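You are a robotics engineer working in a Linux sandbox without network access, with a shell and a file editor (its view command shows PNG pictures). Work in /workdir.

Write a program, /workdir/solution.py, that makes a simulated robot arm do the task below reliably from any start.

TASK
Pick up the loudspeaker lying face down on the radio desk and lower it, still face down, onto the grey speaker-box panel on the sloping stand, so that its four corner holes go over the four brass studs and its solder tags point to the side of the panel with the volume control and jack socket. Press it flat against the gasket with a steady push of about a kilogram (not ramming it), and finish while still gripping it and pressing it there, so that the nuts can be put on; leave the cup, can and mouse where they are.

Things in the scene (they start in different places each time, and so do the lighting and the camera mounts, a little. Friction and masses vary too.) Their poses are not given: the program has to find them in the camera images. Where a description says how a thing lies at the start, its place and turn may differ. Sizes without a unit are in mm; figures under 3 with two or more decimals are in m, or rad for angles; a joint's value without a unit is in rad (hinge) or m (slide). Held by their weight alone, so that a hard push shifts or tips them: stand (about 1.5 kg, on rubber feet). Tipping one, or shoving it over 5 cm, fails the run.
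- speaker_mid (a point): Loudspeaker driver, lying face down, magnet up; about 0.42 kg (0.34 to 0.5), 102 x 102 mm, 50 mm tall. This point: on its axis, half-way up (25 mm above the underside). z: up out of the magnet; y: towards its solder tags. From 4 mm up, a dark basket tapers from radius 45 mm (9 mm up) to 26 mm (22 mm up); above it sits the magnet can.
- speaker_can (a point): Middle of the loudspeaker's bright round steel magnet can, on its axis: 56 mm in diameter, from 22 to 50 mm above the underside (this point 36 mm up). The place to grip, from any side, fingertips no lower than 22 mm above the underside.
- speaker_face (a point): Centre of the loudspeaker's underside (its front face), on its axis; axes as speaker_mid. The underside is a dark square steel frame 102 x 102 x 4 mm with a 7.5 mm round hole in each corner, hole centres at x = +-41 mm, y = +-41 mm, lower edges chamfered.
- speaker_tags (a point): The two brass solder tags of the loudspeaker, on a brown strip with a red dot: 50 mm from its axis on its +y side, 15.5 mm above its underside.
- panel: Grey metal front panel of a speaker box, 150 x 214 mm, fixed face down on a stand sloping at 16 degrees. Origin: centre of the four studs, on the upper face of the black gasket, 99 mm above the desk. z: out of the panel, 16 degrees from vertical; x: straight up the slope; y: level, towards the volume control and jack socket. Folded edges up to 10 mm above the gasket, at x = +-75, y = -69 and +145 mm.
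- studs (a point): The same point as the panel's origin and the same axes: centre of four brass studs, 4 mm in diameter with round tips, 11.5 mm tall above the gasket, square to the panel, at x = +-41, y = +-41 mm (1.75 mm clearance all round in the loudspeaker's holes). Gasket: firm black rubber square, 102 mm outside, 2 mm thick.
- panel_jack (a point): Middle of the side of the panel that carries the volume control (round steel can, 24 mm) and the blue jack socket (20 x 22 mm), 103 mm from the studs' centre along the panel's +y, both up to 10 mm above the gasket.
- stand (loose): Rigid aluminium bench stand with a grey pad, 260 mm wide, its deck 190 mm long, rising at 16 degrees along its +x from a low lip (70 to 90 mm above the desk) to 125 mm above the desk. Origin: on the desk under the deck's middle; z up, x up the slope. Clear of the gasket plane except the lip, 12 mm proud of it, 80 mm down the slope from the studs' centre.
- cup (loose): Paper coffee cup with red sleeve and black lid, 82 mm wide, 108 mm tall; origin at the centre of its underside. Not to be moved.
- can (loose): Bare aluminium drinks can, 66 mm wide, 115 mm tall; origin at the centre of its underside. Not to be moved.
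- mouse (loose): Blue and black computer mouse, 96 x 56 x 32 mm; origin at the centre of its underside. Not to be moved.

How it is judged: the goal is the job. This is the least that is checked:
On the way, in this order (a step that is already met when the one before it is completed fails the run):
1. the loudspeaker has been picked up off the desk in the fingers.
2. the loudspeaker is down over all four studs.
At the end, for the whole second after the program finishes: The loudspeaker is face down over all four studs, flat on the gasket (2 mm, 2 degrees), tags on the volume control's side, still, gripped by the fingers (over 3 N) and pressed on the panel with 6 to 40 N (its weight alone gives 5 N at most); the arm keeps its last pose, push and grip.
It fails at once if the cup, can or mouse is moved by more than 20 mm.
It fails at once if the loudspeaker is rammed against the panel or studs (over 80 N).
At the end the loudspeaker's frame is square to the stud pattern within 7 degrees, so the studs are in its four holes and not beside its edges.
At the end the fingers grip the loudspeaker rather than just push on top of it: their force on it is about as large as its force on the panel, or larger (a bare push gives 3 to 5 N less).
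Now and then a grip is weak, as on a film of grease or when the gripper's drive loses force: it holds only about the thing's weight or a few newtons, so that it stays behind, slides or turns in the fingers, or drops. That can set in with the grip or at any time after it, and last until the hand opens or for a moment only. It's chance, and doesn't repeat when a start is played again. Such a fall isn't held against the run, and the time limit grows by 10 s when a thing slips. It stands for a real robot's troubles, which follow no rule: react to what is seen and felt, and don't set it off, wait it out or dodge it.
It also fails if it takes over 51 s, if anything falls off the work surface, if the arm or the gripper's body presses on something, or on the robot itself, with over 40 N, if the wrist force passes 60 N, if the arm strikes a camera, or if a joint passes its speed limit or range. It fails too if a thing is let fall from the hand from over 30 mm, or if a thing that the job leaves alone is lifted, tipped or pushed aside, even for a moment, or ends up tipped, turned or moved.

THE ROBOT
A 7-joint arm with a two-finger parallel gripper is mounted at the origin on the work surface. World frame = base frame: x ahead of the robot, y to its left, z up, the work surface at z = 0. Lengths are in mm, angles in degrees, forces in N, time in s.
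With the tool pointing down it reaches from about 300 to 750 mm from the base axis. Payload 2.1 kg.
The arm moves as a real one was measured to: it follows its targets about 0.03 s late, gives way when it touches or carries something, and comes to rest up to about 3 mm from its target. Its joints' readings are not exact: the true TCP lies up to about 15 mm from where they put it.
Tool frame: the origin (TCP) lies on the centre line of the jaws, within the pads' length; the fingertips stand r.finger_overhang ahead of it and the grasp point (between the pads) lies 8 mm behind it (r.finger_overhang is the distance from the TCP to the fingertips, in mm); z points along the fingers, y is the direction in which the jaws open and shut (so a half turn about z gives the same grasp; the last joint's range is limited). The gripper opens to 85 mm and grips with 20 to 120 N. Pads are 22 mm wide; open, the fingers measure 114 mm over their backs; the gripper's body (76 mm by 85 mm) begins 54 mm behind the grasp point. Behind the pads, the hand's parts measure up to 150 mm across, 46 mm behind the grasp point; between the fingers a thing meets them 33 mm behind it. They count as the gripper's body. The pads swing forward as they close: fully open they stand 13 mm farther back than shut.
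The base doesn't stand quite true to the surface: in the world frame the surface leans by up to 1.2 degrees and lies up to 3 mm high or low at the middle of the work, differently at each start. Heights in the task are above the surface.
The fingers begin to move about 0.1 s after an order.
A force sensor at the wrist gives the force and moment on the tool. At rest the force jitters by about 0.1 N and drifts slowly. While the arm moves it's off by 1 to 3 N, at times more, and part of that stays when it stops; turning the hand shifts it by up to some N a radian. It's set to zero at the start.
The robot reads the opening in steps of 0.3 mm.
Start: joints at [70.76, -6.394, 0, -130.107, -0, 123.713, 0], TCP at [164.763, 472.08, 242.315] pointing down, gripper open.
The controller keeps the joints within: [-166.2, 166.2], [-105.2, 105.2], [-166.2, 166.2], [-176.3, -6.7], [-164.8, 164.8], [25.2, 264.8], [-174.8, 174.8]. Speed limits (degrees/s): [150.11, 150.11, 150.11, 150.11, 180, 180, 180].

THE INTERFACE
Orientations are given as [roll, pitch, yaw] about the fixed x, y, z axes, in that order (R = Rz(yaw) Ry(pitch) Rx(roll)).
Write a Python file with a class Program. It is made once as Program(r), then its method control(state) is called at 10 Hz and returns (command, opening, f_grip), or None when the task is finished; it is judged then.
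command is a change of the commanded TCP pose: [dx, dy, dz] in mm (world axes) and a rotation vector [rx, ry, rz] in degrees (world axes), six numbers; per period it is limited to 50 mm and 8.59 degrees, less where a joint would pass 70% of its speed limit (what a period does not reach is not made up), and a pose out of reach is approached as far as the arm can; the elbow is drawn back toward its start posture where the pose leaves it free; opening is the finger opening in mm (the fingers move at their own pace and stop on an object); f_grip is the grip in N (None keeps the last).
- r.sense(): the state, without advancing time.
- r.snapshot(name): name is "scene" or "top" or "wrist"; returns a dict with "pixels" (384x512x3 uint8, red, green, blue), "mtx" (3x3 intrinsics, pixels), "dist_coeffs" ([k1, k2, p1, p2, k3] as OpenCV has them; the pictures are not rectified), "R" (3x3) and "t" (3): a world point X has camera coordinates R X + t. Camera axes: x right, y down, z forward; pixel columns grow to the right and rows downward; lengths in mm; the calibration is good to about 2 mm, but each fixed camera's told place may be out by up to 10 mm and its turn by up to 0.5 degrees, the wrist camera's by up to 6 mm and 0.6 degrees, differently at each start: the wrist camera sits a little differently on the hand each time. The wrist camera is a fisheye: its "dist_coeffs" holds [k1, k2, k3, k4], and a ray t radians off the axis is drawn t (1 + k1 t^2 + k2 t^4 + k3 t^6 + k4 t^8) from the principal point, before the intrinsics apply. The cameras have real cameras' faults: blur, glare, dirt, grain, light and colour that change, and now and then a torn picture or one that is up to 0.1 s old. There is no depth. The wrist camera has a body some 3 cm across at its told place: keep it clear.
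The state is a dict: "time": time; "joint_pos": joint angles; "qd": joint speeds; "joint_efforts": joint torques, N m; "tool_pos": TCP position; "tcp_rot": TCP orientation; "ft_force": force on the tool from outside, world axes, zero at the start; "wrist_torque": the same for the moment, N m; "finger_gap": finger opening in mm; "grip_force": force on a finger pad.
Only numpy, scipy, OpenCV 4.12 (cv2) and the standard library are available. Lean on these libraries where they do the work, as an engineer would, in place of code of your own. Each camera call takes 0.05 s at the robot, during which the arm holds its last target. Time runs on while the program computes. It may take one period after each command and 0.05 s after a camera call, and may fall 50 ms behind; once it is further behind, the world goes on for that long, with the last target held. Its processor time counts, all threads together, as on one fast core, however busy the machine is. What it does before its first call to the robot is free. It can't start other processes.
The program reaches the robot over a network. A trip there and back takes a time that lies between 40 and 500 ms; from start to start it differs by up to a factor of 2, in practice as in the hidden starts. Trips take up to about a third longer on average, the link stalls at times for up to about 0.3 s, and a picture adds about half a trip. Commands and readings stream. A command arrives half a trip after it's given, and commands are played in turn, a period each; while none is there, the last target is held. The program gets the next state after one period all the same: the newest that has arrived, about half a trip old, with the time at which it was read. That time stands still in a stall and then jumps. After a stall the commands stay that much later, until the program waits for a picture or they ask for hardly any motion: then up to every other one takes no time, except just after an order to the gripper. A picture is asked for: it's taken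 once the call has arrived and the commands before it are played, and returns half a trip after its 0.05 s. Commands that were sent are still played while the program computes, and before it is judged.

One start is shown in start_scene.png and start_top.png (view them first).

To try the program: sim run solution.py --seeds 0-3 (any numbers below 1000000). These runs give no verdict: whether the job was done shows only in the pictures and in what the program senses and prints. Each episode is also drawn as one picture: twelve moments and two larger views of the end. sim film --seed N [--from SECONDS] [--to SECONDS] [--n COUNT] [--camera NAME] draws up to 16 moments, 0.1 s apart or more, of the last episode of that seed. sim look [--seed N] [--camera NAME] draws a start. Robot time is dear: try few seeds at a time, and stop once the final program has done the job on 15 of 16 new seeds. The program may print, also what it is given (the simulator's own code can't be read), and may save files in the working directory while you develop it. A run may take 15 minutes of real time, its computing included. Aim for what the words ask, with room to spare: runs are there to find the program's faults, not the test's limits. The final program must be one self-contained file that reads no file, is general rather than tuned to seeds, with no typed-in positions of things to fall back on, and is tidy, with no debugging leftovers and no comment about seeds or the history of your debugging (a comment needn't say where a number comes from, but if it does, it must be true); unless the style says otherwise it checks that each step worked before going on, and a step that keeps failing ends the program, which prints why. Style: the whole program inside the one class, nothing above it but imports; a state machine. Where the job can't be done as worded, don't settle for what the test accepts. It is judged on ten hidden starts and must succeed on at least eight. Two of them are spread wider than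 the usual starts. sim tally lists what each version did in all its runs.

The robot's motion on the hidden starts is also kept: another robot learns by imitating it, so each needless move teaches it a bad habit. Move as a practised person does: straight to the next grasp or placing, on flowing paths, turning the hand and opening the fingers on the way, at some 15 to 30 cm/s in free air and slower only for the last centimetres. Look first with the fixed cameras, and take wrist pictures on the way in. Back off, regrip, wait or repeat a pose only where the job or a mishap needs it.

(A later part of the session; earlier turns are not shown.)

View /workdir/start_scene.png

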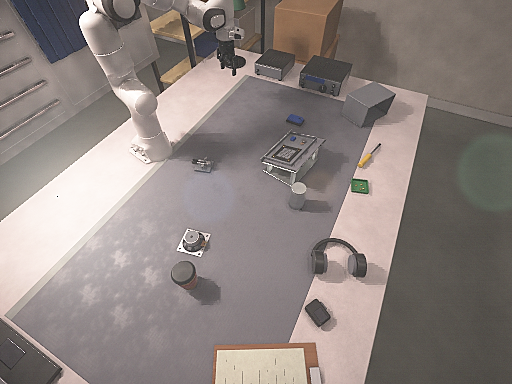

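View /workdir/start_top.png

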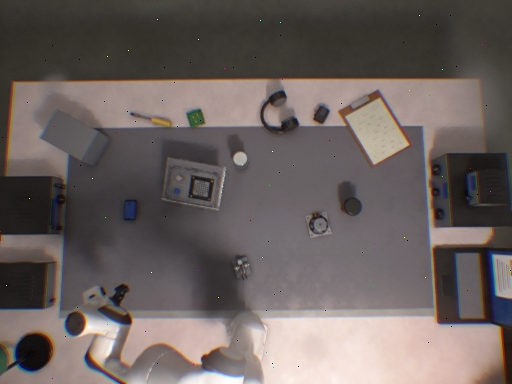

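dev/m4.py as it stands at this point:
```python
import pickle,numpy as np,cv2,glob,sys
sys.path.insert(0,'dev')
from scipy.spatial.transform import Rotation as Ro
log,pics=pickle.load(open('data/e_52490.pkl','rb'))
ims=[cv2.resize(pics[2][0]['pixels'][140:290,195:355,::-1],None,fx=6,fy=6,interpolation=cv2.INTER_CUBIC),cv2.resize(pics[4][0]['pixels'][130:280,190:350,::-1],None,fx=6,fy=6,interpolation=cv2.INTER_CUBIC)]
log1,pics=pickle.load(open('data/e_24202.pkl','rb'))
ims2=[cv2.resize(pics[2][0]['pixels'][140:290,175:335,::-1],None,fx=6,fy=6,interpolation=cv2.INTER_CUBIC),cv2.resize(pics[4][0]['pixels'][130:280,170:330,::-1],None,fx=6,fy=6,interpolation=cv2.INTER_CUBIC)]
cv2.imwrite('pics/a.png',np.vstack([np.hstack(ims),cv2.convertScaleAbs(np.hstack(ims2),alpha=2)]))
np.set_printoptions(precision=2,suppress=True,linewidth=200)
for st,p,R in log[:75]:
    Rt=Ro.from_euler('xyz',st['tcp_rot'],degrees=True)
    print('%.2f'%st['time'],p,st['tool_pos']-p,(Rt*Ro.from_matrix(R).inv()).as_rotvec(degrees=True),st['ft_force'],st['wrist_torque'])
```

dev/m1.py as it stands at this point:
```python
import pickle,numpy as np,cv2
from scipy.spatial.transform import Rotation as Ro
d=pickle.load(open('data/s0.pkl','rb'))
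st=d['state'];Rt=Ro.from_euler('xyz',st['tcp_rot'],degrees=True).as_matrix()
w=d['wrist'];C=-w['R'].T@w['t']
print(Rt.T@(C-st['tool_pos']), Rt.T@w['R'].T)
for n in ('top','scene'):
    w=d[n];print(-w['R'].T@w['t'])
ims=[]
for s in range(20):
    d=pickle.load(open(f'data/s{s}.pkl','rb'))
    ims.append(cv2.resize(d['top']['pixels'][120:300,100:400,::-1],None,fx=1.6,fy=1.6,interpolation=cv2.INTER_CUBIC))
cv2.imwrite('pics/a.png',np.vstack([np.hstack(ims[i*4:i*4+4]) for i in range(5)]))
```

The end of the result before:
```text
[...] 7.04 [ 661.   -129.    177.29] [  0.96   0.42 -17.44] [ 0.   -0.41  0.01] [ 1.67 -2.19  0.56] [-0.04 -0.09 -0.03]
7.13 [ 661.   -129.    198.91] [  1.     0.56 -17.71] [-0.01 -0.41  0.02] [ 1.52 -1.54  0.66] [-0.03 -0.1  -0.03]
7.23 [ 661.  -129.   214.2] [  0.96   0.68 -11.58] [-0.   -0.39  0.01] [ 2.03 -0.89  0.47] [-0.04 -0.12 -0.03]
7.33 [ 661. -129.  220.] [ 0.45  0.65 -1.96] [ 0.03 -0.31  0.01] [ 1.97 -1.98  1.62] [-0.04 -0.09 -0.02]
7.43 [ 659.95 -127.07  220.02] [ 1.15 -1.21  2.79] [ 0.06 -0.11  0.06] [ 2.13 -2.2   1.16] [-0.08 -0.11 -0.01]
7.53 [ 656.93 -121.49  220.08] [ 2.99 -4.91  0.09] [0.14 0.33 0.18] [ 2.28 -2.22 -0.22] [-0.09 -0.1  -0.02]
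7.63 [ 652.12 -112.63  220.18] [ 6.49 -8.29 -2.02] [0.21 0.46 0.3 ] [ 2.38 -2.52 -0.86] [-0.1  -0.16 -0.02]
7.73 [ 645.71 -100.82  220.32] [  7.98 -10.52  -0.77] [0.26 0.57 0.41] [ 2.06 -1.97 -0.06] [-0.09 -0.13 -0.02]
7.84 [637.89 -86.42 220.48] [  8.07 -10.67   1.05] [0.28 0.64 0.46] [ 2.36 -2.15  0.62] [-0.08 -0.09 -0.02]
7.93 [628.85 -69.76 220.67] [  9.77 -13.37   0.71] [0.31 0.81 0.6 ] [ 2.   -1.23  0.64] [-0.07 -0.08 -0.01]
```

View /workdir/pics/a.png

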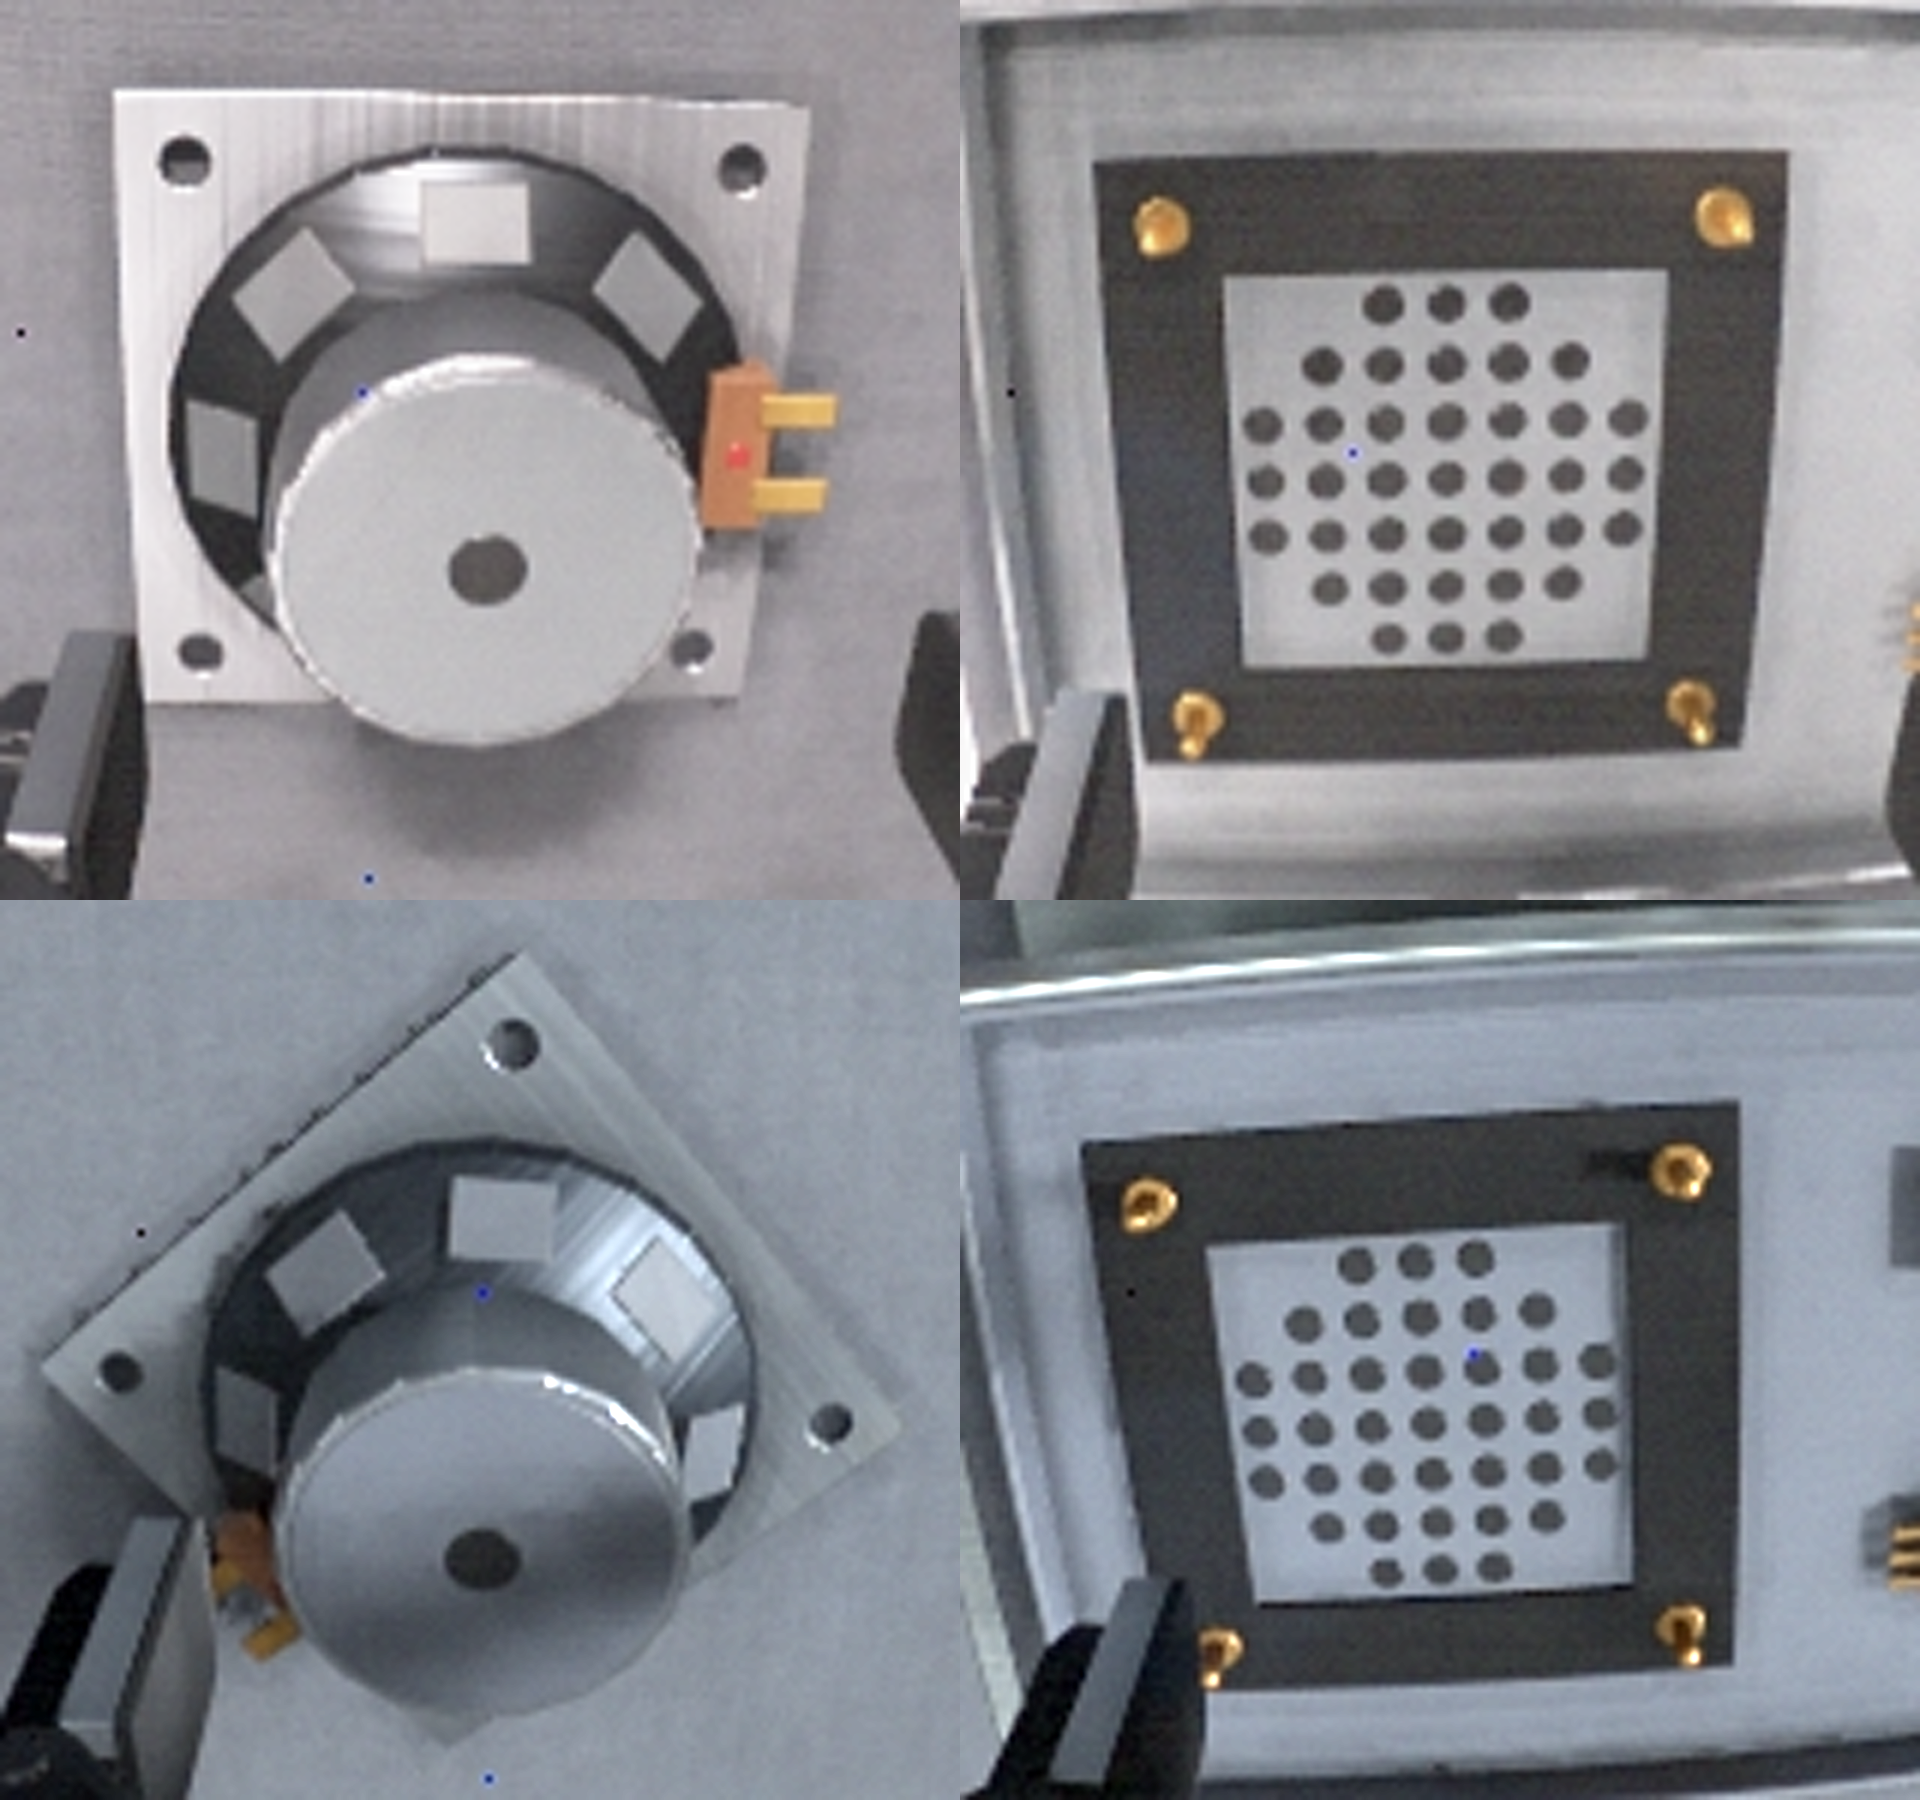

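```bash
cd /workdir; cat > dev/vis.py <<'E'
from types import SimpleNamespace

import cv2
import numpy as np
from scipy.spatial.transform import Rotation


class Program:
    SLOPE = 16.0
    PANEL_HEIGHT = 99.0
    WINDOW = (40.0, 13.0, 31.0, 19.5, 7.5)

    def __init__(self, r):
        self.r = r
        cv2.setNumThreads(1)
        self.build_models()
        self.mount = None
        self.mount_fix = np.eye(4)

    # ------------------------------------------------------------------ geometry

    @staticmethod
    def pose(xyz=(0, 0, 0), rotvec=(0, 0, 0)):
        T = np.eye(4)
        T[:3, :3] = Rotation.from_rotvec(rotvec, degrees=True).as_matrix()
        T[:3, 3] = xyz
        return T

    @staticmethod
    def apply(T, points):
        return points @ T[:3, :3].T + T[:3, 3]

    @staticmethod
    def gap_between(A, B):
        """Pose B in the frame of pose A, as mm and a rotation vector in degrees."""
        D = np.linalg.inv(A) @ B
        return np.r_[D[:3, 3], Rotation.from_matrix(D[:3, :3]).as_rotvec(degrees=True)]

    @staticmethod
    def grid(*axes):
        return np.stack(np.meshgrid(*axes, indexing="ij"), -1).reshape(-1, len(axes))

    # ------------------------------------------------------------------ edge models
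    # A model has one row per edge point: place (3), tangent (3), polarity, weight.
    # Outlines run anticlockwise; polarity is 1 for a dark inside, -1 bright, 0 either.

    @staticmethod
    def circle(x, y, z, radius, count, polarity, weight=1.0):
        a = (np.arange(count) + 0.5) * 2 * np.pi / count
        return np.column_stack(np.broadcast_arrays(
            x + radius * np.cos(a), y + radius * np.sin(a), z, -np.sin(a), np.cos(a), 0, polarity, weight))

    @staticmethod
    def outline(corners, spacing, polarity, weight=1.0, closed=True):
        corners = np.array(corners, float)
        rows = []
        for a, b in list(zip(corners, np.roll(corners, -1, 0)))[:None if closed else -1]:
            length = np.linalg.norm(b - a)
            count = max(1, int(length / spacing))
            rows += [np.r_[a + (b - a) * (i + 1) / (count + 1), (b - a) / length, polarity, weight]
                     for i in range(count)]
        return np.array(rows)

    def build_models(self):
        corners = np.array([(1, 1), (-1, 1), (-1, -1), (1, -1)])

        def square(half, z, *style):
            return self.outline(np.c_[corners * half, [z] * 4], *style)

        self.speaker_round = np.vstack([self.circle(0, 0, 50, 4.6, 16, 1),
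                                        self.circle(0, 0, 49, 28, 32, 0, 0.3),
                                        self.circle(0, 0, 4, 45, 48, 1, 0.4)])
        r0, z0, r1, z1, half = self.WINDOW
        window = np.array([(r0, -half, z0), (r0, half, z0), (r1, half, z1), (r1, -half, z1)])
        windows = [self.outline(self.apply(self.pose(rotvec=(0, 0, a)), window), 4, -1, 0.5)
                   for a in range(135, 450, 45)]
        self.speaker_square = np.vstack([self.circle(x, y, 4, 3.75, 14, 1) for x, y in corners * 41]
                                        + [square(51, 4, 5, 0, 0.4)])
        self.speaker_model = np.vstack([self.speaker_round, self.speaker_square] + windows)
        self.gasket_model = np.vstack([square(51, 0, 4, 1), square(35, 0, 4, -1)])
        grille = [self.circle(10 * i, 10 * j, -2, 3, 6, 1, 0.6)
                  for i in range(-3, 4) for j in range(-3, 4) if i * i + j * j <= 10]
        self.panel_model = np.vstack([self.gasket_model] + grille)
        self.pad_model = np.vstack([self.outline(
            [(-11, s * 50, -18), (-11, s * 50, -2), (-11, s * 42.7, -2), (11, s * 42.7, -2), (11, s * 42.7, -30)],
            2, 0, closed=False) for s in (-1, 1)])

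    # ------------------------------------------------------------------ pictures

    def view_of(self, shot, wrist):
        """A picture with its camera, and its brightness gradients at two scales."""
        camera = np.eye(4)
        camera[:3, :3], camera[:3, 3] = shot["R"].T, -shot["R"].T @ shot["t"]
        view = SimpleNamespace(rgb=shot["pixels"].astype(np.float32), mtx=shot["mtx"],
                               dist=np.array(shot["dist_coeffs"]), wrist=wrist, camera=camera)
        if wrist:
            view.tool = camera @ np.linalg.inv(self.mount)
            view.camera = view.tool @ self.mount_fix @ self.mount
            grey = cv2.cvtColor(view.rgb, cv2.COLOR_RGB2GRAY)
            level = cv2.blur(grey, (41, 41)) + 8
            view.fine, view.coarse = [self.gradient(cv2.GaussianBlur(grey, (0, 0), s), level) for s in (0.7, 1.5)]
            view.noise = self.noise_of(view.fine)
            size = cv2.magnitude(view.coarse[..., 0], view.coarse[..., 1])
            view.coarse /= np.hypot(size, 2 * self.noise_of(view.coarse))[..., None]
        return view

    @staticmethod
    def gradient(grey, level):
        return cv2.merge([cv2.Sobel(grey, -1, dx, 1 - dx, scale=1 / 8) / level for dx in (1, 0)])

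    @staticmethod
    def noise_of(gradient):
        return 0.004 + float(np.median(np.linalg.norm(gradient[60:280:3, 120:400:3], axis=2)))

    def project(self, view, T, points):
        """Pixels of points given in the frame T."""
        M = (np.linalg.inv(view.camera) @ T).astype(np.float32)
        x, y, z = M[:3, :3] @ points.reshape(-1, 3).astype(np.float32).T + M[:3, 3:]
        k = view.dist.tolist()
        if view.wrist:
            radius = np.sqrt(x * x + y * y) + 1e-6
            angle = np.arctan2(radius, z)
            s = angle * angle
            scale = angle * (1 + s * (k[0] + s * (k[1] + s * (k[2] + s * k[3])))) / radius
        else:
            s = (x * x + y * y) / (z * z)
            scale = (1 + s * (k[0] + s * (k[1] + s * k[4]))) / z
        (fx, _, cx), (_, fy, cy) = view.mtx[:2].tolist()
        return np.stack([fx * scale * x + cx, fy * scale * y + cy], -1).reshape(points.shape[:-1] + (2,))

    @staticmethod
    def sample(image, pixels):
        return cv2.remap(image, pixels.astype(np.float32), None, cv2.INTER_LINEAR, borderMode=cv2.BORDER_REPLICATE)

    def edge_axes(self, view, T, model):
        """Pixels of the model's points, with unit tangents and outward normals in the picture."""
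        at = self.project(view, T, model[:, :3])
        along = self.project(view, T, model[:, :3] + model[:, 3:6]) - at
        along /= np.linalg.norm(along, axis=1, keepdims=True)
        return at, along, along[:, ::-1] * (-1, 1)

    def visible(self, view, T, model, speaker=None, gap=85.0):
        """The part of a model at pose T that neither the hand nor the speaker hides."""
        def crossing(frame, axis, level):
            back = np.linalg.inv(frame)
            eye, points = self.apply(back, view.camera[:3, 3]), self.apply(back @ T, model[:, :3])
            share = (level - eye[axis]) / (points[:, axis] - eye[axis] + 1e-9)
            return (eye + share[:, None] * (points - eye)).T, (share > 0) & (share < 0.99)

        hidden = np.zeros(len(model), bool)
        for level in (-12, 0, 12):
            (x, y, z), ahead = crossing(view.tool, 0, level)
            tip = 1 + (85 - gap) * 0.3
            hidden |= ahead & ((z < -36) | (z < tip) & (abs(y) > gap / 2 - 2) & (abs(y) < gap / 2 + 24 - z))
        if speaker is not None:
            for level, radius in ((9, 44), (22, 29), (36, 29), (49, 29.5)):
                (x, y, z), ahead = crossing(speaker, 2, level)
                hidden |= ahead & (np.hypot(x, y) < radius)
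            (x, y, z), ahead = crossing(speaker, 2, 15.5)
            hidden |= ahead & (abs(x) < 15) & (y > 36) & (y < 62)
            (x, y, z), ahead = crossing(speaker, 2, 3)
            hidden |= ahead & (np.maximum(abs(x), abs(y)) < 54)
        return model[~hidden]

    def search(self, view, T, model, shifts, turns=(0,)):
        """The pose, of those shifted and turned about z from T, that best lines up with edges."""
        best = (-np.inf, T)
        for turn in turns:
            spin = self.pose(rotvec=(0, 0, turn))
            _, along, across = self.edge_axes(view, T @ spin, model)
            g = self.sample(view.coarse, self.project(view, T, self.apply(spin, model[:, :3]) + shifts[:, None]))
            normal = g[..., 0] * across[:, 0] + g[..., 1] * across[:, 1]
            skew = abs(g[..., 0] * along[:, 0] + g[..., 1] * along[:, 1])
            scores = (np.where(model[:, 6] == 0, abs(normal), normal * model[:, 6]) - 0.5 * skew).mean(1)
            if scores.max() > best[0]:
                best = (scores.max(), T @ self.pose(shifts[scores.argmax()]) @ spin)
        return best[1], best[0]

    def refine(self, view, T, model, sigma, prior=None, reaches=(4, 3, 2, 1.5, 1.5)):
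        """Robust fit of a model to the nearest edges. Returns the pose and the share of points met."""
        prior = T if prior is None else prior
        stiffness = np.diag(1 / np.array(sigma, float) ** 2)
        points, rows = model[:, :3], np.arange(len(model))
        motions = np.array([np.broadcast_to(e, points.shape) for e in np.eye(3)]
                           + [np.cross(np.radians(e), points) for e in np.eye(3)])
        for reach in reaches:
            at, along, across = self.edge_axes(view, T, model)
            steps = np.arange(-reach - 0.5, reach + 0.6, 0.5)
            line = at[:, None] + steps[:, None] * across[:, None]
            g = sum(self.sample(view.fine, line + s * along[:, None]) for s in (-0.8, 0.8)) / 2
            g = (g * across[:, None]).sum(2)
            g = np.where(model[:, 6:7] == 0, abs(g), g * model[:, 6:7])
            i = 1 + (g * np.exp(-0.5 * (steps / reach) ** 2))[:, 1:-1].argmax(1)
            left, top, right = g[rows, i - 1], g[rows, i], g[rows, i + 1]
            miss = steps[i] + np.clip(0.25 * (right - left) / np.maximum(2 * top - left - right, 1e-6), -0.5, 0.5)
            strength = np.clip(top / (3 * view.noise), 0, 1)
            weight = model[:, 7] * strength ** 2 / (1 + (miss / (0.35 * reach)) ** 2) ** 2 / 0.5 ** 2
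            J = ((self.project(view, T, points + motions) - at) * across).sum(2).T
            step = np.linalg.solve(J.T @ (weight[:, None] * J) + stiffness,
                                   J.T @ (weight * miss) + stiffness @ self.gap_between(T, prior))
            T = T @ self.pose(step[:3], step[3:])
        return T, float(np.average((abs(miss) < 0.8) & (strength > 0.4), weights=model[:, 7]))

    def tag_colour(self, view, T, turns):
        """How much more orange than elsewhere the tags' place is, for each turn of the speaker."""
        patch = self.grid(np.arange(-9, 10, 3), (43, 46, 49, 52), (15.5,))
        a = np.radians(turns)[:, None]
        x, y, z = patch.T
        points = np.stack(np.broadcast_arrays(x * np.cos(a) - y * np.sin(a), x * np.sin(a) + y * np.cos(a), z), -1)
        red, _, blue = self.sample(view.rgb, self.project(view, T, points)).mean(1).T
        orange = np.log((red + 8) / (blue + 8))
        return orange - np.median(orange)

    def calibrate_mount(self, view):
        """Shift the wrist camera's told place so that the open pads appear where they are."""
        span = np.arange(-8, 8.1, 1.5)
        pads, _ = self.search(view, view.tool, self.pad_model, self.grid(span, span, (-5, -2.5, 0, 2.5, 5)))
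        pads, quality = self.refine(view, pads, self.pad_model, (4, 4, 3, 0.4, 0.4, 0.4), view.tool, (2, 2, 1.5, 1.5))
        return self.pose(-self.gap_between(view.tool, pads)[:3]), quality

    def find_speaker(self, view, guess, span=45, tilt=1.5):
        model = self.visible(view, guess, self.speaker_round, guess)[::2]
        steps = np.arange(-span, span + 1, 2.5)
        T, score = self.search(view, guess, model, self.grid(steps, steps, (-12, 0, 12)))
        T, _ = self.refine(view, T, self.visible(view, T, self.speaker_round, T), (9, 9, 9, 0.3, 0.3, 0.01), None, (4, 3, 2))
        T, s2 = self.search(view, T, self.speaker_square, self.grid((-1.5, 0, 1.5), (-1.5, 0, 1.5), (-4, 0, 4)), range(-45, 45, 3))
        orange = self.tag_colour(view, T, (0, 90, 180, 270))
        T = T @ self.pose(rotvec=(0, 0, 90 * orange.argmax()))
        T, quality = self.refine(view, T, self.visible(view, T, self.speaker_model, T), (9, 9, 9, tilt, tilt, 5))
        return T, quality, score, s2, orange.max()

    def find_panel(self, view, guess, speaker=None, gap=85):
        steps = np.arange(-30, 31, 2.5)
        model = self.visible(view, guess, self.gasket_model, speaker, gap)[::2]
        T, score = self.search(view, guess, model, self.grid(steps, steps, (-8, 0, 8)), (-4, 0, 4))
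        T, _ = self.refine(view, T, self.visible(view, T, self.gasket_model, speaker, gap), (9, 9, 9, 1, 1, 5), None, (4, 3, 2))
        T, quality = self.refine(view, T, self.visible(view, T, self.panel_model, speaker, gap), (9, 9, 9, 1.5, 1.5, 5), None, (2, 1.5, 1.5, 1.5))
        return T, quality, score
E
cat > dev/util.py <<'E'
import pickle,numpy as np,cv2,glob,sys,time
from scipy.spatial.transform import Rotation as Ro
np.set_printoptions(precision=2,suppress=True,linewidth=220)
def tool(st):
    T=np.eye(4);T[:3,:3]=Ro.from_euler('xyz',st['tcp_rot'],degrees=True).as_matrix();T[:3,3]=st['tool_pos'];return T
def cam(c):
    T=np.eye(4);T[:3,:3]=c['R'].T;T[:3,3]=-c['R'].T@c['t'];return T
def show(T): return np.r_[T[:3,3],Ro.from_matrix(T[:3,:3]).as_euler('xyz',degrees=True)]
def draw(P,v,items,half=80,Z=5,c=None):
    if c is None: c=P.project(v,items[0][0],items[0][1][:,:3]).mean(0)
    o=np.round(c-half).astype(int);im=cv2.getRectSubPix(v.rgb.astype(np.uint8),(2*half,2*half),tuple((o+half-.5).astype(float)))
    im=cv2.convertScaleAbs(im,alpha=min(3,230/np.percentile(im,98)))
    im=cv2.resize(im[...,::-1],None,fx=Z,fy=Z,interpolation=cv2.INTER_CUBIC)
    for (T,m),col in zip(items,[(0,255,0),(0,0,255),(255,255,0)]):
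        for p in (P.project(v,T,m[:,:3])-o+.5)*Z-.5: cv2.circle(im,(int(round(p[0])),int(round(p[1]))),1,col,-1)
    return im
def sheet(ims,n,name='pics/a.png'):
    ims=ims+[ims[0]*0]*(-len(ims)%n)
    cv2.imwrite(name,np.vstack([np.hstack(ims[i:i+n]) for i in range(0,len(ims),n)]))
E
cat > dev/t1.py <<'E'
from util import *
from vis import Program
P=Program(None);ims=[]
fx=[]
for s in range(20):
    d=pickle.load(open(f'data/s{s}.pkl','rb'))
    P.mount=np.linalg.inv(tool(d['state']))@cam(d['wrist']);t=time.time()
    v=P.view_of(d['wrist'],True);t1=time.time();F,q=P.calibrate_mount(v);print(s,F[:3,3],round(q,2),round(v.noise,3),round(t1-t,3),round(time.time()-t1,3));fx.append(F)
print(np.mean([F[:3,3] for F in fx],0))
for f,sp,pn,F in (('52490',(661,-129),(505,213,-15),fx[0]),('24202',(601,198),(604,-168,10),fx[1])):
    log,pics=pickle.load(open(f'data/e_{f}.pkl','rb'));P.mount_fix=np.eye(4)
    for c,st in pics: print(P.calibrate_mount(P.view_of(c,True))[0][:3,3])
    P.mount_fix=F
    for i,(c,st) in enumerate(pics):
        v=P.view_of(c,True);t=time.time()
        if i<3: T,*q=P.find_speaker(v,P.pose((*sp,0)));m=P.visible(v,T,P.speaker_model,T)
        else: T,*q=P.find_panel(v,P.pose((*pn[:2],99),(0,0,pn[2]))@P.pose(rotvec=(0,-16,0)));m=P.visible(v,T,P.panel_model)
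        print(show(T),np.array(q),round(time.time()-t,3))
        if i in(2,4): ims.append(draw(P,v,[(T,m)],75,6))
sheet(ims,2)
E
python3 dev/t1.py
```

View /workdir/pics/a.png

```text
0 [-3.79  1.59  2.02] 0.51 0.01 0.041 0.009
1 [-1.66 -4.09  0.97] 0.65 0.01 0.015 0.009
2 [-4.93  0.68 -0.  ] 0.57 0.009 0.012 0.008
3 [0.82 0.23 4.26] 0.67 0.01 0.011 0.007
4 [ 1.55  0.18 -2.44] 0.54 0.01 0.008 0.008
5 [ 3.68  1.2  -2.54] 0.71 0.01 0.009 0.007
6 [-0.12  1.75  4.12] 0.64 0.014 0.008 0.006
7 [-1.42 -2.11  1.5 ] 0.62 0.01 0.008 0.006
8 [-1.05 -2.32  1.82] 0.69 0.01 0.012 0.013
9 [-0.54  2.19  1.7 ] 0.68 0.009 0.012 0.011
10 [-3.04 -4.02 -2.53] 0.61 0.009 0.008 0.008
11 [-4.46  1.5  -0.61] 0.75 0.011 0.008 0.007
12 [ 2.53 -1.35  5.33] 0.58 0.013 0.009 0.007
13 [-0.15  3.02  3.03] 0.65 0.01 0.008 0.007
14 [-3.21  1.33  1.17] 0.57 0.01 0.008 0.006
15 [ 0.99 -5.49  3.77] 0.57 0.009 0.008 0.006
16 [-3.25 -1.03  3.69] 0.56 0.012 0.008 0.006
17 [ 3.62 -1.02  3.88] 0.68 0.01 0.008 0.006
18 [-4.18  0.62  4.25] 0.67 0.009 0.008 0.006
19 [-1.77 -3.5   0.61] 0.74 0.012 0.008 0.006
[-1.02 -0.53  1.7 ]
[-3.46  1.97  2.28]
[-2.31  1.99  1.74]
[-3.15  1.87  0.82]
[-3.07  1.9   2.02]
[-3.4   1.81  2.1 ]
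[-3.31  1.94  2.24]
[ 660.93 -134.08    9.5    -0.47   -0.53   -0.58] [0.95 0.92 0.84 0.46] 0.03
[ 660.37 -132.83    9.06   -0.44   -0.59   -0.54] [0.89 0.84 0.85 0.48] 0.037
[ 660.06 -132.08    8.95   -0.49   -0.49   -0.53] [0.84 0.83 0.83 0.54] 0.035
[500.09 211.38 110.28   0.59 -17.06 -13.37] [0.55 0.93] 0.042
[499.27 211.16 110.45   2.41 -16.17 -13.66] [0.42 0.9 ] 0.048
[501.92 210.1  110.05   0.56 -14.24 -13.21] [0.47 0.9 ] 0.036
[-3.   -4.16  0.86]
[-2.3  -4.25  0.73]
[-3.24 -4.08  0.54]
[-2.27 -3.83  2.2 ]
[-2.58 -3.93  1.67]
[-2.17 -4.02  1.89]
[ 618.79  185.53    6.92   -0.19    0.31 -139.64] [0.85 0.83 0.66 0.51] 0.028
[ 617.56  186.07    6.44   -0.47   -0.05 -139.29] [0.8  0.81 0.65 0.42] 0.031
[ 617.22  186.09    6.65   -0.01    0.02 -139.75] [0.83 0.77 0.62 0.36] 0.032
[ 618.61 -186.38  106.75   -0.99  -16.41   13.6 ] [0.54 0.91] 0.041
[ 619.98 -185.43  106.36   -0.49  -14.23   14.  ] [0.46 0.84] 0.05
[ 618.95 -186.43  106.69   -0.12  -16.32   13.63] [0.49 0.9 ] 0.041
```

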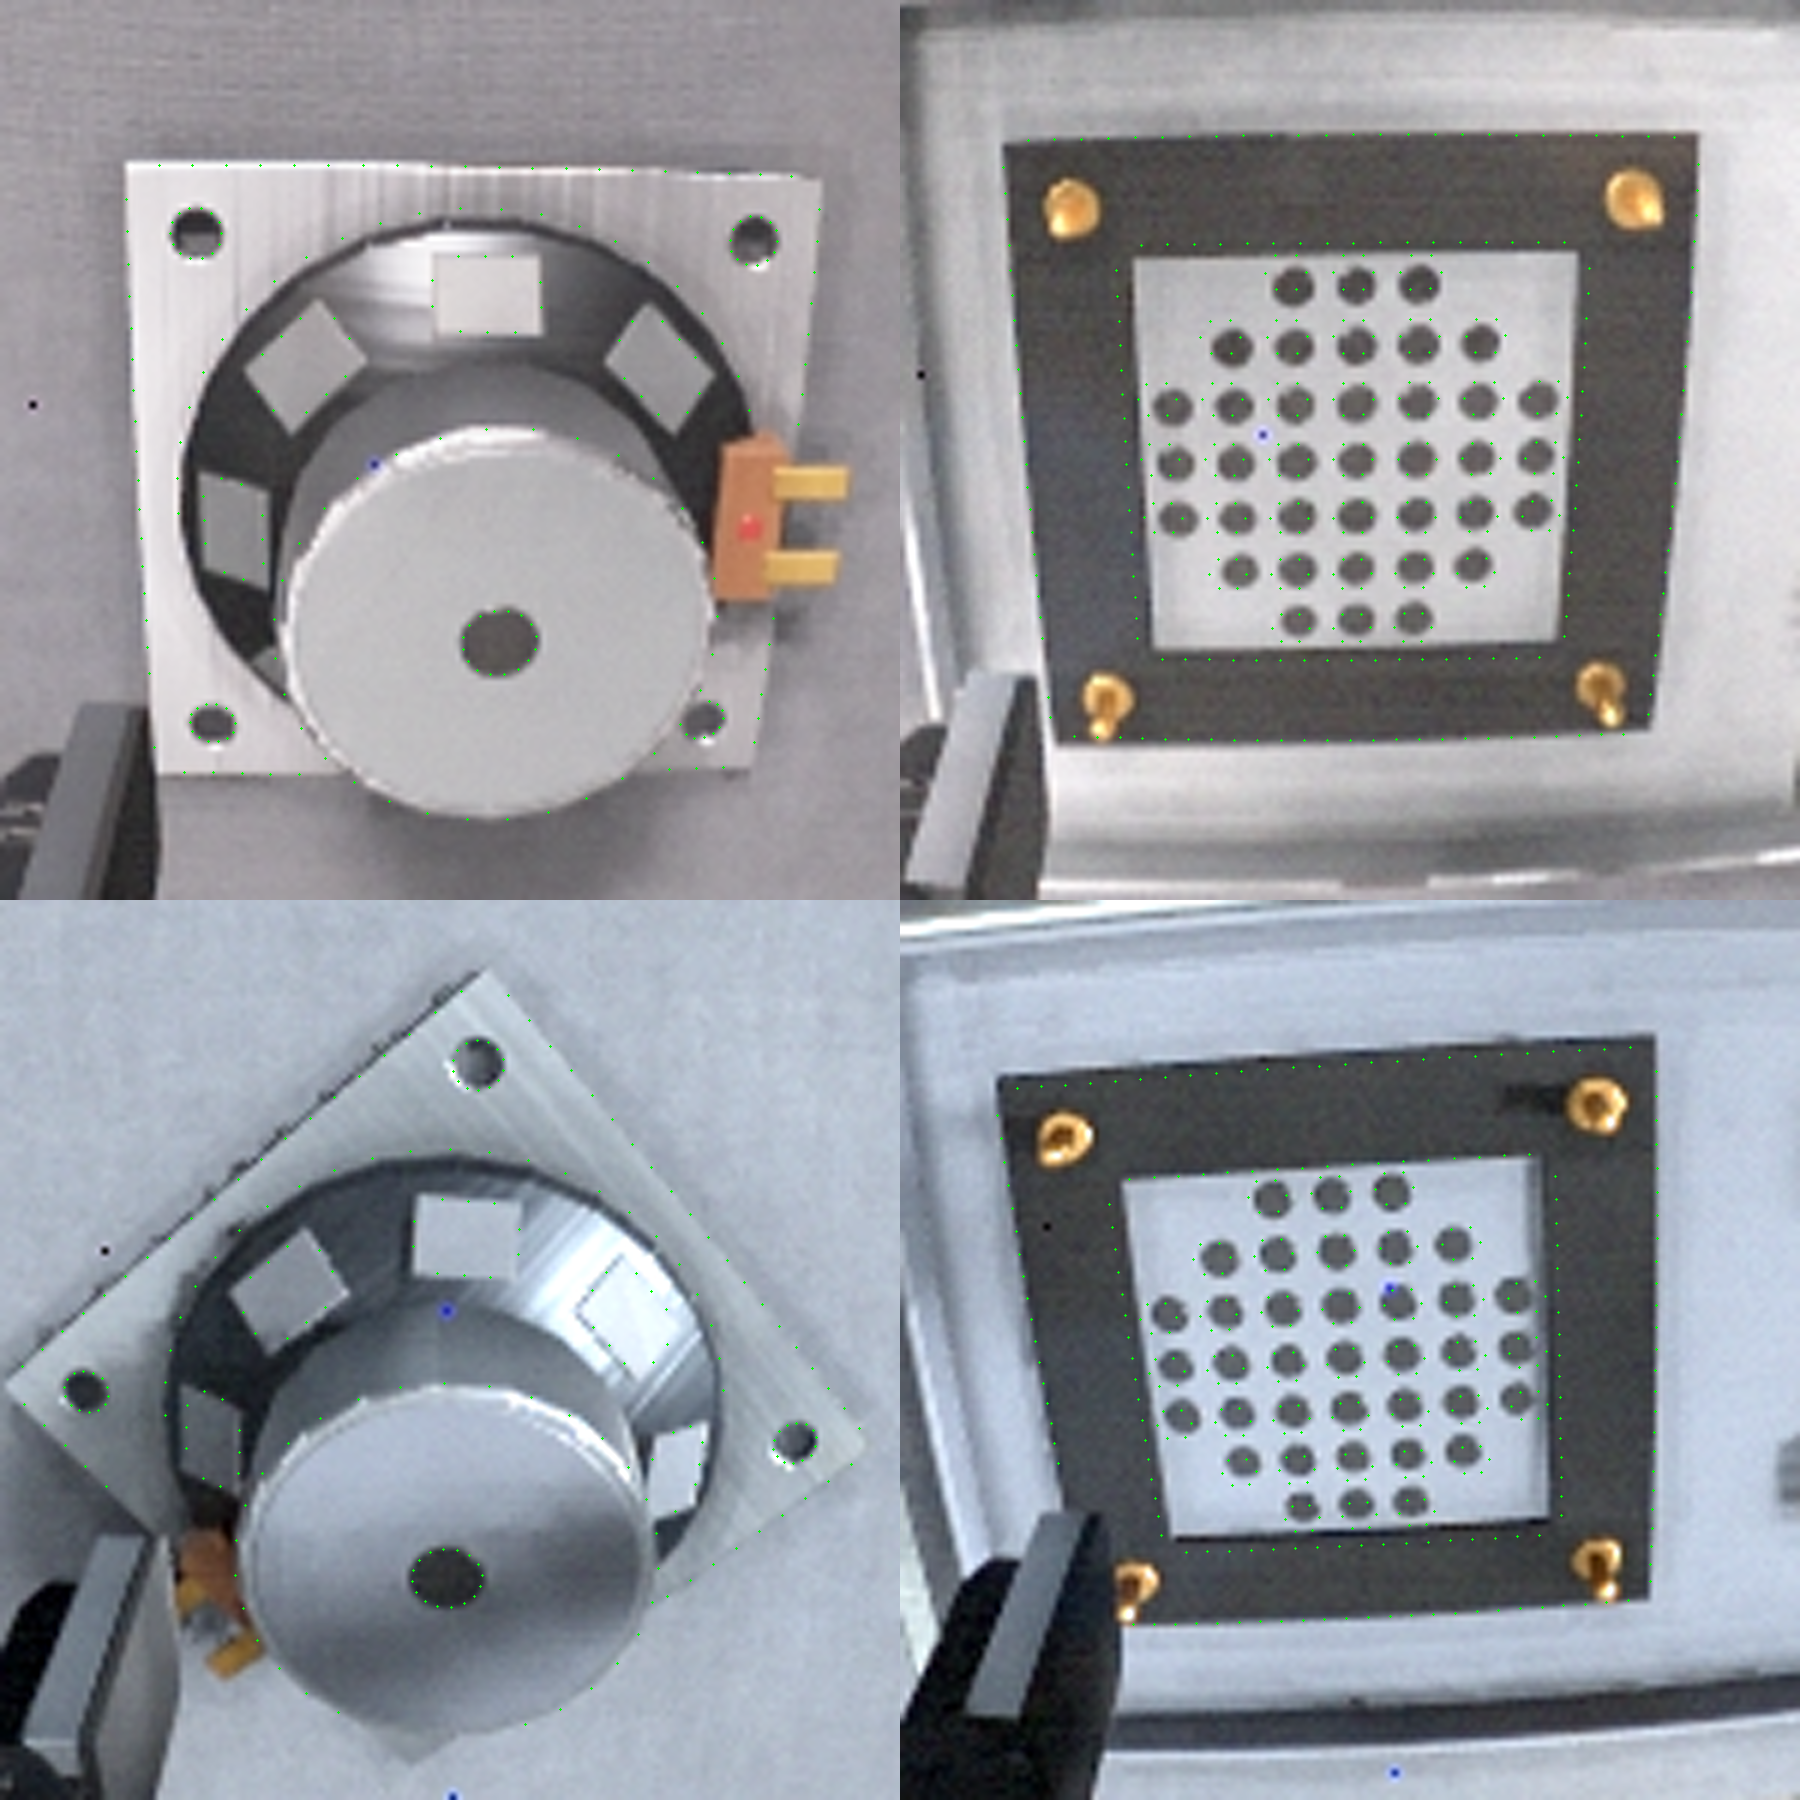

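```bash
cd /workdir; cat > dev/t2.py <<'E'
from util import *
from vis import Program
from scipy.optimize import minimize
P=Program(None);S=[];Q=[]
for f,sp,pn in (('52490',(661,-129),(505,213,-15)),('24202',(601,198),(604,-168,10))):
    log,pics=pickle.load(open(f'data/e_{f}.pkl','rb'));P.mount=np.linalg.inv(tool(pics[0][1]))@cam(pics[0][0])
    for i,(c,st) in enumerate(pics):
        v=P.view_of(c,True)
        if i<3: S.append([v,P.find_speaker(v,P.pose((*sp,0)))[0]])
        else: Q.append([v,P.find_panel(v,P.pose((*pn[:2],99),(0,0,pn[2]))@P.pose(rotvec=(0,-16,0)))[0]])
C=np.array([(1, 1), (-1, 1), (-1, -1), (1, -1)])
def sq(h,z,pol,n): return P.outline(np.c_[C*h,[z]*4],2*h/(n+.5),pol)
def pan(p): return np.vstack([sq(p[5],0,1,25),sq(p[0],p[4],-1,16)]+[P.circle(p[1]*i,p[1]*j,p[2],p[3],8,1,.6) for i in range(-3,4) for j in range(-3,4) if i*i+j*j<=10])
def spk(p):
    r0,z0,r1,z1,h=p[:5];w=np.array([(r0,-h,z0),(r0,h,z0),(r1,h,z1),(r1,-h,z1)])
    return np.vstack([P.circle(0,0,50,p[5],16,1),P.circle(0,0,p[7],p[6],48,1,.4),sq(51,4,0,20)]+[P.circle(x,y,4,3.75,14,1) for x,y in C*41]+[P.outline(P.apply(P.pose(rotvec=(0,0,a)),w),3.3,-1,.5) for a in range(135,450,45)])
def ev(v,T,m):
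    at,al,ac=P.edge_axes(v,T,m);g=(P.sample(v.fine,at[None])[0]*ac).sum(1);return np.where(m[:,6]==0,abs(g),g*m[:,6]).mean()
for D,f,p,own in ((Q,pan,[33,9,-2,2.8,0,51],0),(S,spk,[40,13,31,19.5,7.5,4.6,45,4],1)):
    for it in range(6):
        for d in D: d[1],q=P.refine(d[0],d[1],P.visible(d[0],d[1],f(p),d[1] if own else None),(9,9,9,5,5,5))
        def cost(p): return -sum(ev(v,T,P.visible(v,T,f(p),T if own else None)) for v,T in D)
        p=minimize(cost,p,method='Nelder-Mead',options=dict(maxfev=250,initial_simplex=np.vstack([p,p+.3*np.eye(len(p))]))).x;print(p,cost(p),q)
    for v,T in D: print(show(T))
E
python3 dev/t2.py
```

```text
[32.82  9.27 -1.38  2.77 -1.11 50.97] -1.507421606618887 0.8788056206088993
[32.82  9.27 -1.4   2.77 -1.04 50.99] -1.5088661338331988 0.9648711943793911
[32.83  9.27 -1.39  2.78 -1.09 50.98] -1.508852113938201 0.9648711943793911
[32.83  9.27 -1.38  2.78 -1.08 50.98] -1.5088738993381008 0.9648711943793911
[32.82  9.28 -1.38  2.77 -1.1  51.  ] -1.508830937279569 0.9648711943793911
[32.83  9.28 -1.39  2.77 -1.11 51.01] -1.508903480037707 0.9648711943793911
[503.27 212.2  113.54   0.48 -16.99 -13.35]
[502.17 212.62 114.29   0.48 -16.73 -13.41]
[500.02 214.4  112.66   1.3  -17.27 -13.43]
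[ 620.54 -190.2   108.37   -0.96  -16.19   13.58]
[ 620.06 -189.72  108.17   -1.09  -16.05   13.67]
[ 622.22 -184.19  108.97   -0.38  -16.15   13.65]
[40.34 13.13 30.39 19.66  7.64  4.84 44.42  4.35] -0.9871065453408063 0.8475016223231667
[40.33 13.15 30.37 19.7   7.66  4.85 44.42  4.56] -0.9890618240008695 0.8677631578947369
[40.37 13.15 30.4  19.72  7.64  4.86 44.42  4.76] -0.9893156381132706 0.873927392739274
[40.38 13.16 30.39 19.69  7.64  4.85 44.42  5.08] -0.9901872970288298 0.8720472440944882
[40.38 12.78 30.35 19.96  7.61  4.82 44.55  5.41] -0.992331119355998 0.8720472440944882
[40.36 12.8  30.36 19.96  7.6   4.82 44.58  5.66] -0.9925295575917074 0.8680236375574523
[ 664.42 -132.55   12.11   -0.55   -0.58   -0.55]
[ 663.86 -131.28   11.61   -0.44   -0.56   -0.55]
[ 663.58 -130.46   11.29   -0.47   -0.43   -0.48]
[ 620.43  181.34    8.18    0.19    0.43 -139.74]
[ 619.41  181.75    8.24    0.22    0.46 -139.76]
[ 618.91  182.02    7.94    0.21    0.29 -139.74]
```

```bash
cd /workdir; python3 - <<'E'
s=open('dev/vis.py').read()
s=s.replace("    WINDOW = (40.0, 13.0, 31.0, 19.5, 7.5)\n","")
s=s.replace("""        r0, z0, r1, z1, half = self.WINDOW
        window = np.array([(r0, -half, z0), (r0, half, z0), (r1, half, z1), (r1, -half, z1)])""","""        window = np.array([(40.4, -7.6, 12.8), (40.4, 7.6, 12.8), (30.4, 7.6, 20), (30.4, -7.6, 20)])""")
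s=s.replace("50, 4.6,","50, 4.8,").replace("0, 0, 4, 45, 48","0, 0, 5.7, 44.6, 48").replace("square(35, 0,","square(32.85, -1,").replace("10 * i, 10 * j, -2, 3,","9.28 * i, 9.28 * j, -1.4, 2.8,").replace(", -2)",", -3)")
s+='''
    def level_view(self, view, z, xs, ys):
        """Log brightness of a level plane at height z, as a map with x across and y down."""
        points = np.dstack(np.broadcast_arrays(xs[None], ys[:, None], z))
        return np.log(self.sample(cv2.cvtColor(view.rgb, cv2.COLOR_RGB2GRAY), self.project(view, np.eye(4), points)) + 10)

    def spot_panel(self, view):
        xs, ys = np.arange(220, 860, 3.0), np.arange(-650, 650, 3.0)
        plan = self.level_view(view, self.PANEL_HEIGHT, xs, ys)
        u, v = np.meshgrid(*[np.arange(-21, 22) * 3.0] * 2)
        found = []
        for yaw in range(-45, 45, 5):
            c, s = np.cos(np.radians(yaw)), np.sin(np.radians(yaw))
            extent = 1.02 * np.maximum(abs(u * c + v * s), abs(v * c - u * s))
            ring = cv2.GaussianBlur(np.float32((extent > 51) | (extent < 33)), (0, 0), 1)
            _, score, _, (i, j) = cv2.minMaxLoc(cv2.matchTemplate(plan, ring, cv2.TM_CCOEFF_NORMED))
            found.append((score, xs[i + 21], ys[j + 21], yaw))
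        score, x, y, yaw = max(found)
        poses = [self.pose((x, y, self.PANEL_HEIGHT), (0, 0, yaw + turn)) @ self.pose(rotvec=(0, -self.SLOPE, 0))
                 for turn in (0, 90, 180, 270)]
        jack = self.grid(np.arange(-33, -12, 4), np.arange(95, 112, 4), (10,))[None]
        colours = np.array([self.sample(view.rgb, self.project(view, T, jack)).mean((0, 1)) + 8 for T in poses])
        return poses[np.argmax(colours[:, 2] / colours[:, 0])], score, np.log(colours[:, 2] / colours[:, 0])

    def spot_speaker(self, view):
        xs, ys = np.arange(220, 860, 3.0), np.arange(-650, 650, 3.0)
        radius = np.hypot(*np.meshgrid(*[np.arange(-19, 20) * 3.0] * 2))
        target = cv2.GaussianBlur(np.float32(np.select([radius < 28, radius < 43], [0.3, -1])), (0, 0), 1)
        match = cv2.matchTemplate(self.level_view(view, 32, xs, ys), target, cv2.TM_CCOEFF_NORMED)
        rings = [(0, 50, -0.5), (11, 50, 0.3), (17, 50, 0.3), (23, 50, 0.3), (36, 15, -0.8), (41, 11, -1), (50, 4, 0), (56, 0, 0)]
        points = np.vstack([self.circle(0, 0, z, r, 24, shade) for r, z, shade in rings])
        shade = points[:, 6] - points[:, 6].mean()
        shifts = self.grid(np.arange(-8, 9, 2), np.arange(-8, 9, 2), (0,))
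        turns = np.arange(0, 360, 5)
        found = []
        for _ in range(10):
            i, j = cv2.minMaxLoc(match)[3]
            cv2.circle(match, (i, j), 10, -1, -1)
            T = self.pose((xs[i + 19], ys[j + 19], 0))
            seen = np.log(self.sample(view.rgb, self.project(view, T, points[:, :3] + shifts[:, None])).mean(2) + 10)
            seen -= seen.mean(1, keepdims=True)
            likeness = seen @ shade / (np.linalg.norm(seen, axis=1) * np.linalg.norm(shade) + 1e-6)
            T = T @ self.pose(shifts[likeness.argmax()])
            orange = self.tag_colour(view, T, turns)
            found.append((likeness.max() + min(orange.max(), 0.25), T @ self.pose(rotvec=(0, 0, turns[orange.argmax()])), likeness.max(), orange.max()))
        return sorted(found, key=lambda f: -f[0])
'''
open('dev/vis.py','w').write(s)
E
cat > dev/t3.py <<'E'
from util import *
from vis import Program
P=Program(None)
for s in range(20):
    d=pickle.load(open(f'data/s{s}.pkl','rb'));t=time.time()
    v=P.view_of(d['top'],False);T,sc,b=P.spot_panel(v);t1=time.time();f=P.spot_speaker(v);t2=time.time()
    f2=P.spot_speaker(P.view_of(d['top2'],False));f3=P.spot_speaker(P.view_of(d['scene'],False))
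    print(s,show(T)[[0,1,5]],round(sc,2),b,show(f[0][1])[[0,1,5]],np.array(f[0][2:]),show(f[1][1])[:2],np.array(f[1][2:]),show(f2[0][1])[5:],show(f3[0][1])[[0,1,5]],'%.2f %.2f'%(t1-t,t2-t1))
E
python3 dev/t3.py
```

```text
0 [505. 211. -15.] 0.83 [0.26 0.09 0.06 0.06] [ 659. -131.   -5.] [0.81 0.47] [505. 213.] [0.44 0.35] [-5.] [ 643. -124.  -10.] 0.06 0.03
1 [ 604. -167.   10.] 0.93 [0.42 0.08 0.09 0.05] [ 601.  199. -140.] [0.69 0.47] [ 638. -247.] [0.4  0.23] [-145.] [747.  27. 170.] 0.04 0.03
2 [478.  88. -10.] 0.87 [ 0.46 -0.05 -0.09 -0.05] [ 608. -142.  155.] [0.79 0.38] [479.  81.] [0.4  0.35] [155.] [ 595. -134.  160.] 0.04 0.02
3 [ 610. -287.    0.] 0.94 [0.32 0.07 0.07 0.02] [567. 246. 155.] [0.75 0.47] [ 544. -315.] [0.36 0.24] [155.] [ 587. -261. -125.] 0.05 0.02
4 [532. 178. -10.] 0.92 [ 0.5  -0.04 -0.02 -0.04] [ 598. -101.  -95.] [0.87 0.43] [536. 177.] [0.41 0.31] [-95.] [594. -97. -95.] 0.04 0.03
5 [ 436. -200.  -10.] 0.9 [0.4  0.16 0.16 0.17] [555. 322.  75.] [0.77 0.31] [560. 525.] [0.33 0.45] [75.] [550. 290.  55.] 0.04 0.02
6 [562. 247.   0.] 0.89 [ 0.6  -0.05 -0.03 -0.08] [ 613. -181.  -85.] [0.77 0.45] [561. 249.] [0.43 0.3 ] [-85.] [ 615. -172.  -85.] 0.04 0.02
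7 [ 571. -218.  -10.] 0.94 [ 0.22 -0.03 -0.1  -0.07] [599. 332. 105.] [0.76 0.31] [ 536. -294.] [0.42 0.2 ] [105.] [595. 315.  60.] 0.04 0.02
8 [607. 130.  10.] 0.9 [ 0.48  0.01  0.03 -0.  ] [ 596. -189.  -40.] [0.72 0.49] [597. 210.] [0.35 0.37] [-40.] [ 611. -198.  -30.] 0.04 0.02
9 [ 514. -242.    5.] 0.84 [ 0.18 -0.02 -0.07 -0.07] [ 682.  208. -145.] [0.78 0.43] [ 445. -271.] [0.36 0.3 ] [-150.] [ 458. -186.  -35.] 0.04 0.03
10 [649.  70. -10.] 0.92 [ 0.45  0.02  0.   -0.03] [ 545. -203.  -15.] [0.77 0.55] [585.  93.] [0.47 0.3 ] [-15.] [ 554. -201.  -10.] 0.04 0.02
11 [451. 163. -10.] 0.84 [0.36 0.07 0.1  0.03] [ 502. -104.   80.] [0.88 0.24] [459. 247.] [0.35 0.1 ] [80.] [ 512. -117.   80.] 0.04 0.02
12 [ 640. -212.  -10.] 0.91 [ 0.29 -0.1  -0.14 -0.14] [ 678.  223. -165.] [0.75 0.56] [ 633. -295.] [0.42 0.22] [-165.] [ 401.  586. -135.] 0.04 0.02
13 [ 577. -194.  -10.] 0.87 [ 0.19  0.01 -0.04 -0.03] [568. 252.  15.] [0.86 0.25] [ 492. -466.] [0.38 0.23] [10.] [ 529. -174.  125.] 0.04 0.02
14 [ 517. -158.   10.] 0.93 [0.44 0.02 0.02 0.03] [677. 124. 140.] [0.77 0.4 ] [ 489. -488.] [0.42 0.42] [140.] [674. 131. 150.] 0.04 0.03
15 [484. 136. -10.] 0.89 [ 0.21 -0.07 -0.06 -0.07] [ 568. -203. -115.] [0.8  0.37] [ 437. -459.] [0.4  0.22] [-115.] [483. 564. 170.] 0.04 0.02
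16 [ 604. -389.   -5.] 0.89 [ 0.22 -0.11 -0.18 -0.13] [664. 171. 120.] [0.74 0.49] [535. 551.] [0.42 0.44] [120.] [ 587. -356. -140.] 0.04 0.02
17 [607.  91.  -5.] 0.93 [0.41 0.05 0.05 0.01] [ 545. -273.  -45.] [0.82 0.61] [620.  84.] [0.42 0.26] [-45.] [ 565. -287.  -40.] 0.04 0.02
18 [ 616. -254.  -15.] 0.9 [ 0.34 -0.   -0.02 -0.04] [567. 238.  55.] [0.67 0.33] [ 612. -337.] [0.38 0.24] [55.] [ 596. -226. -145.] 0.04 0.02
19 [ 493. -137.  -10.] 0.91 [ 0.32 -0.01 -0.13 -0.02] [ 637.  258. -135.] [0.79 0.55] [ 425. -112.] [0.36 0.2 ] [-135.] [ 449. -490. -105.] 0.04 0.03
```

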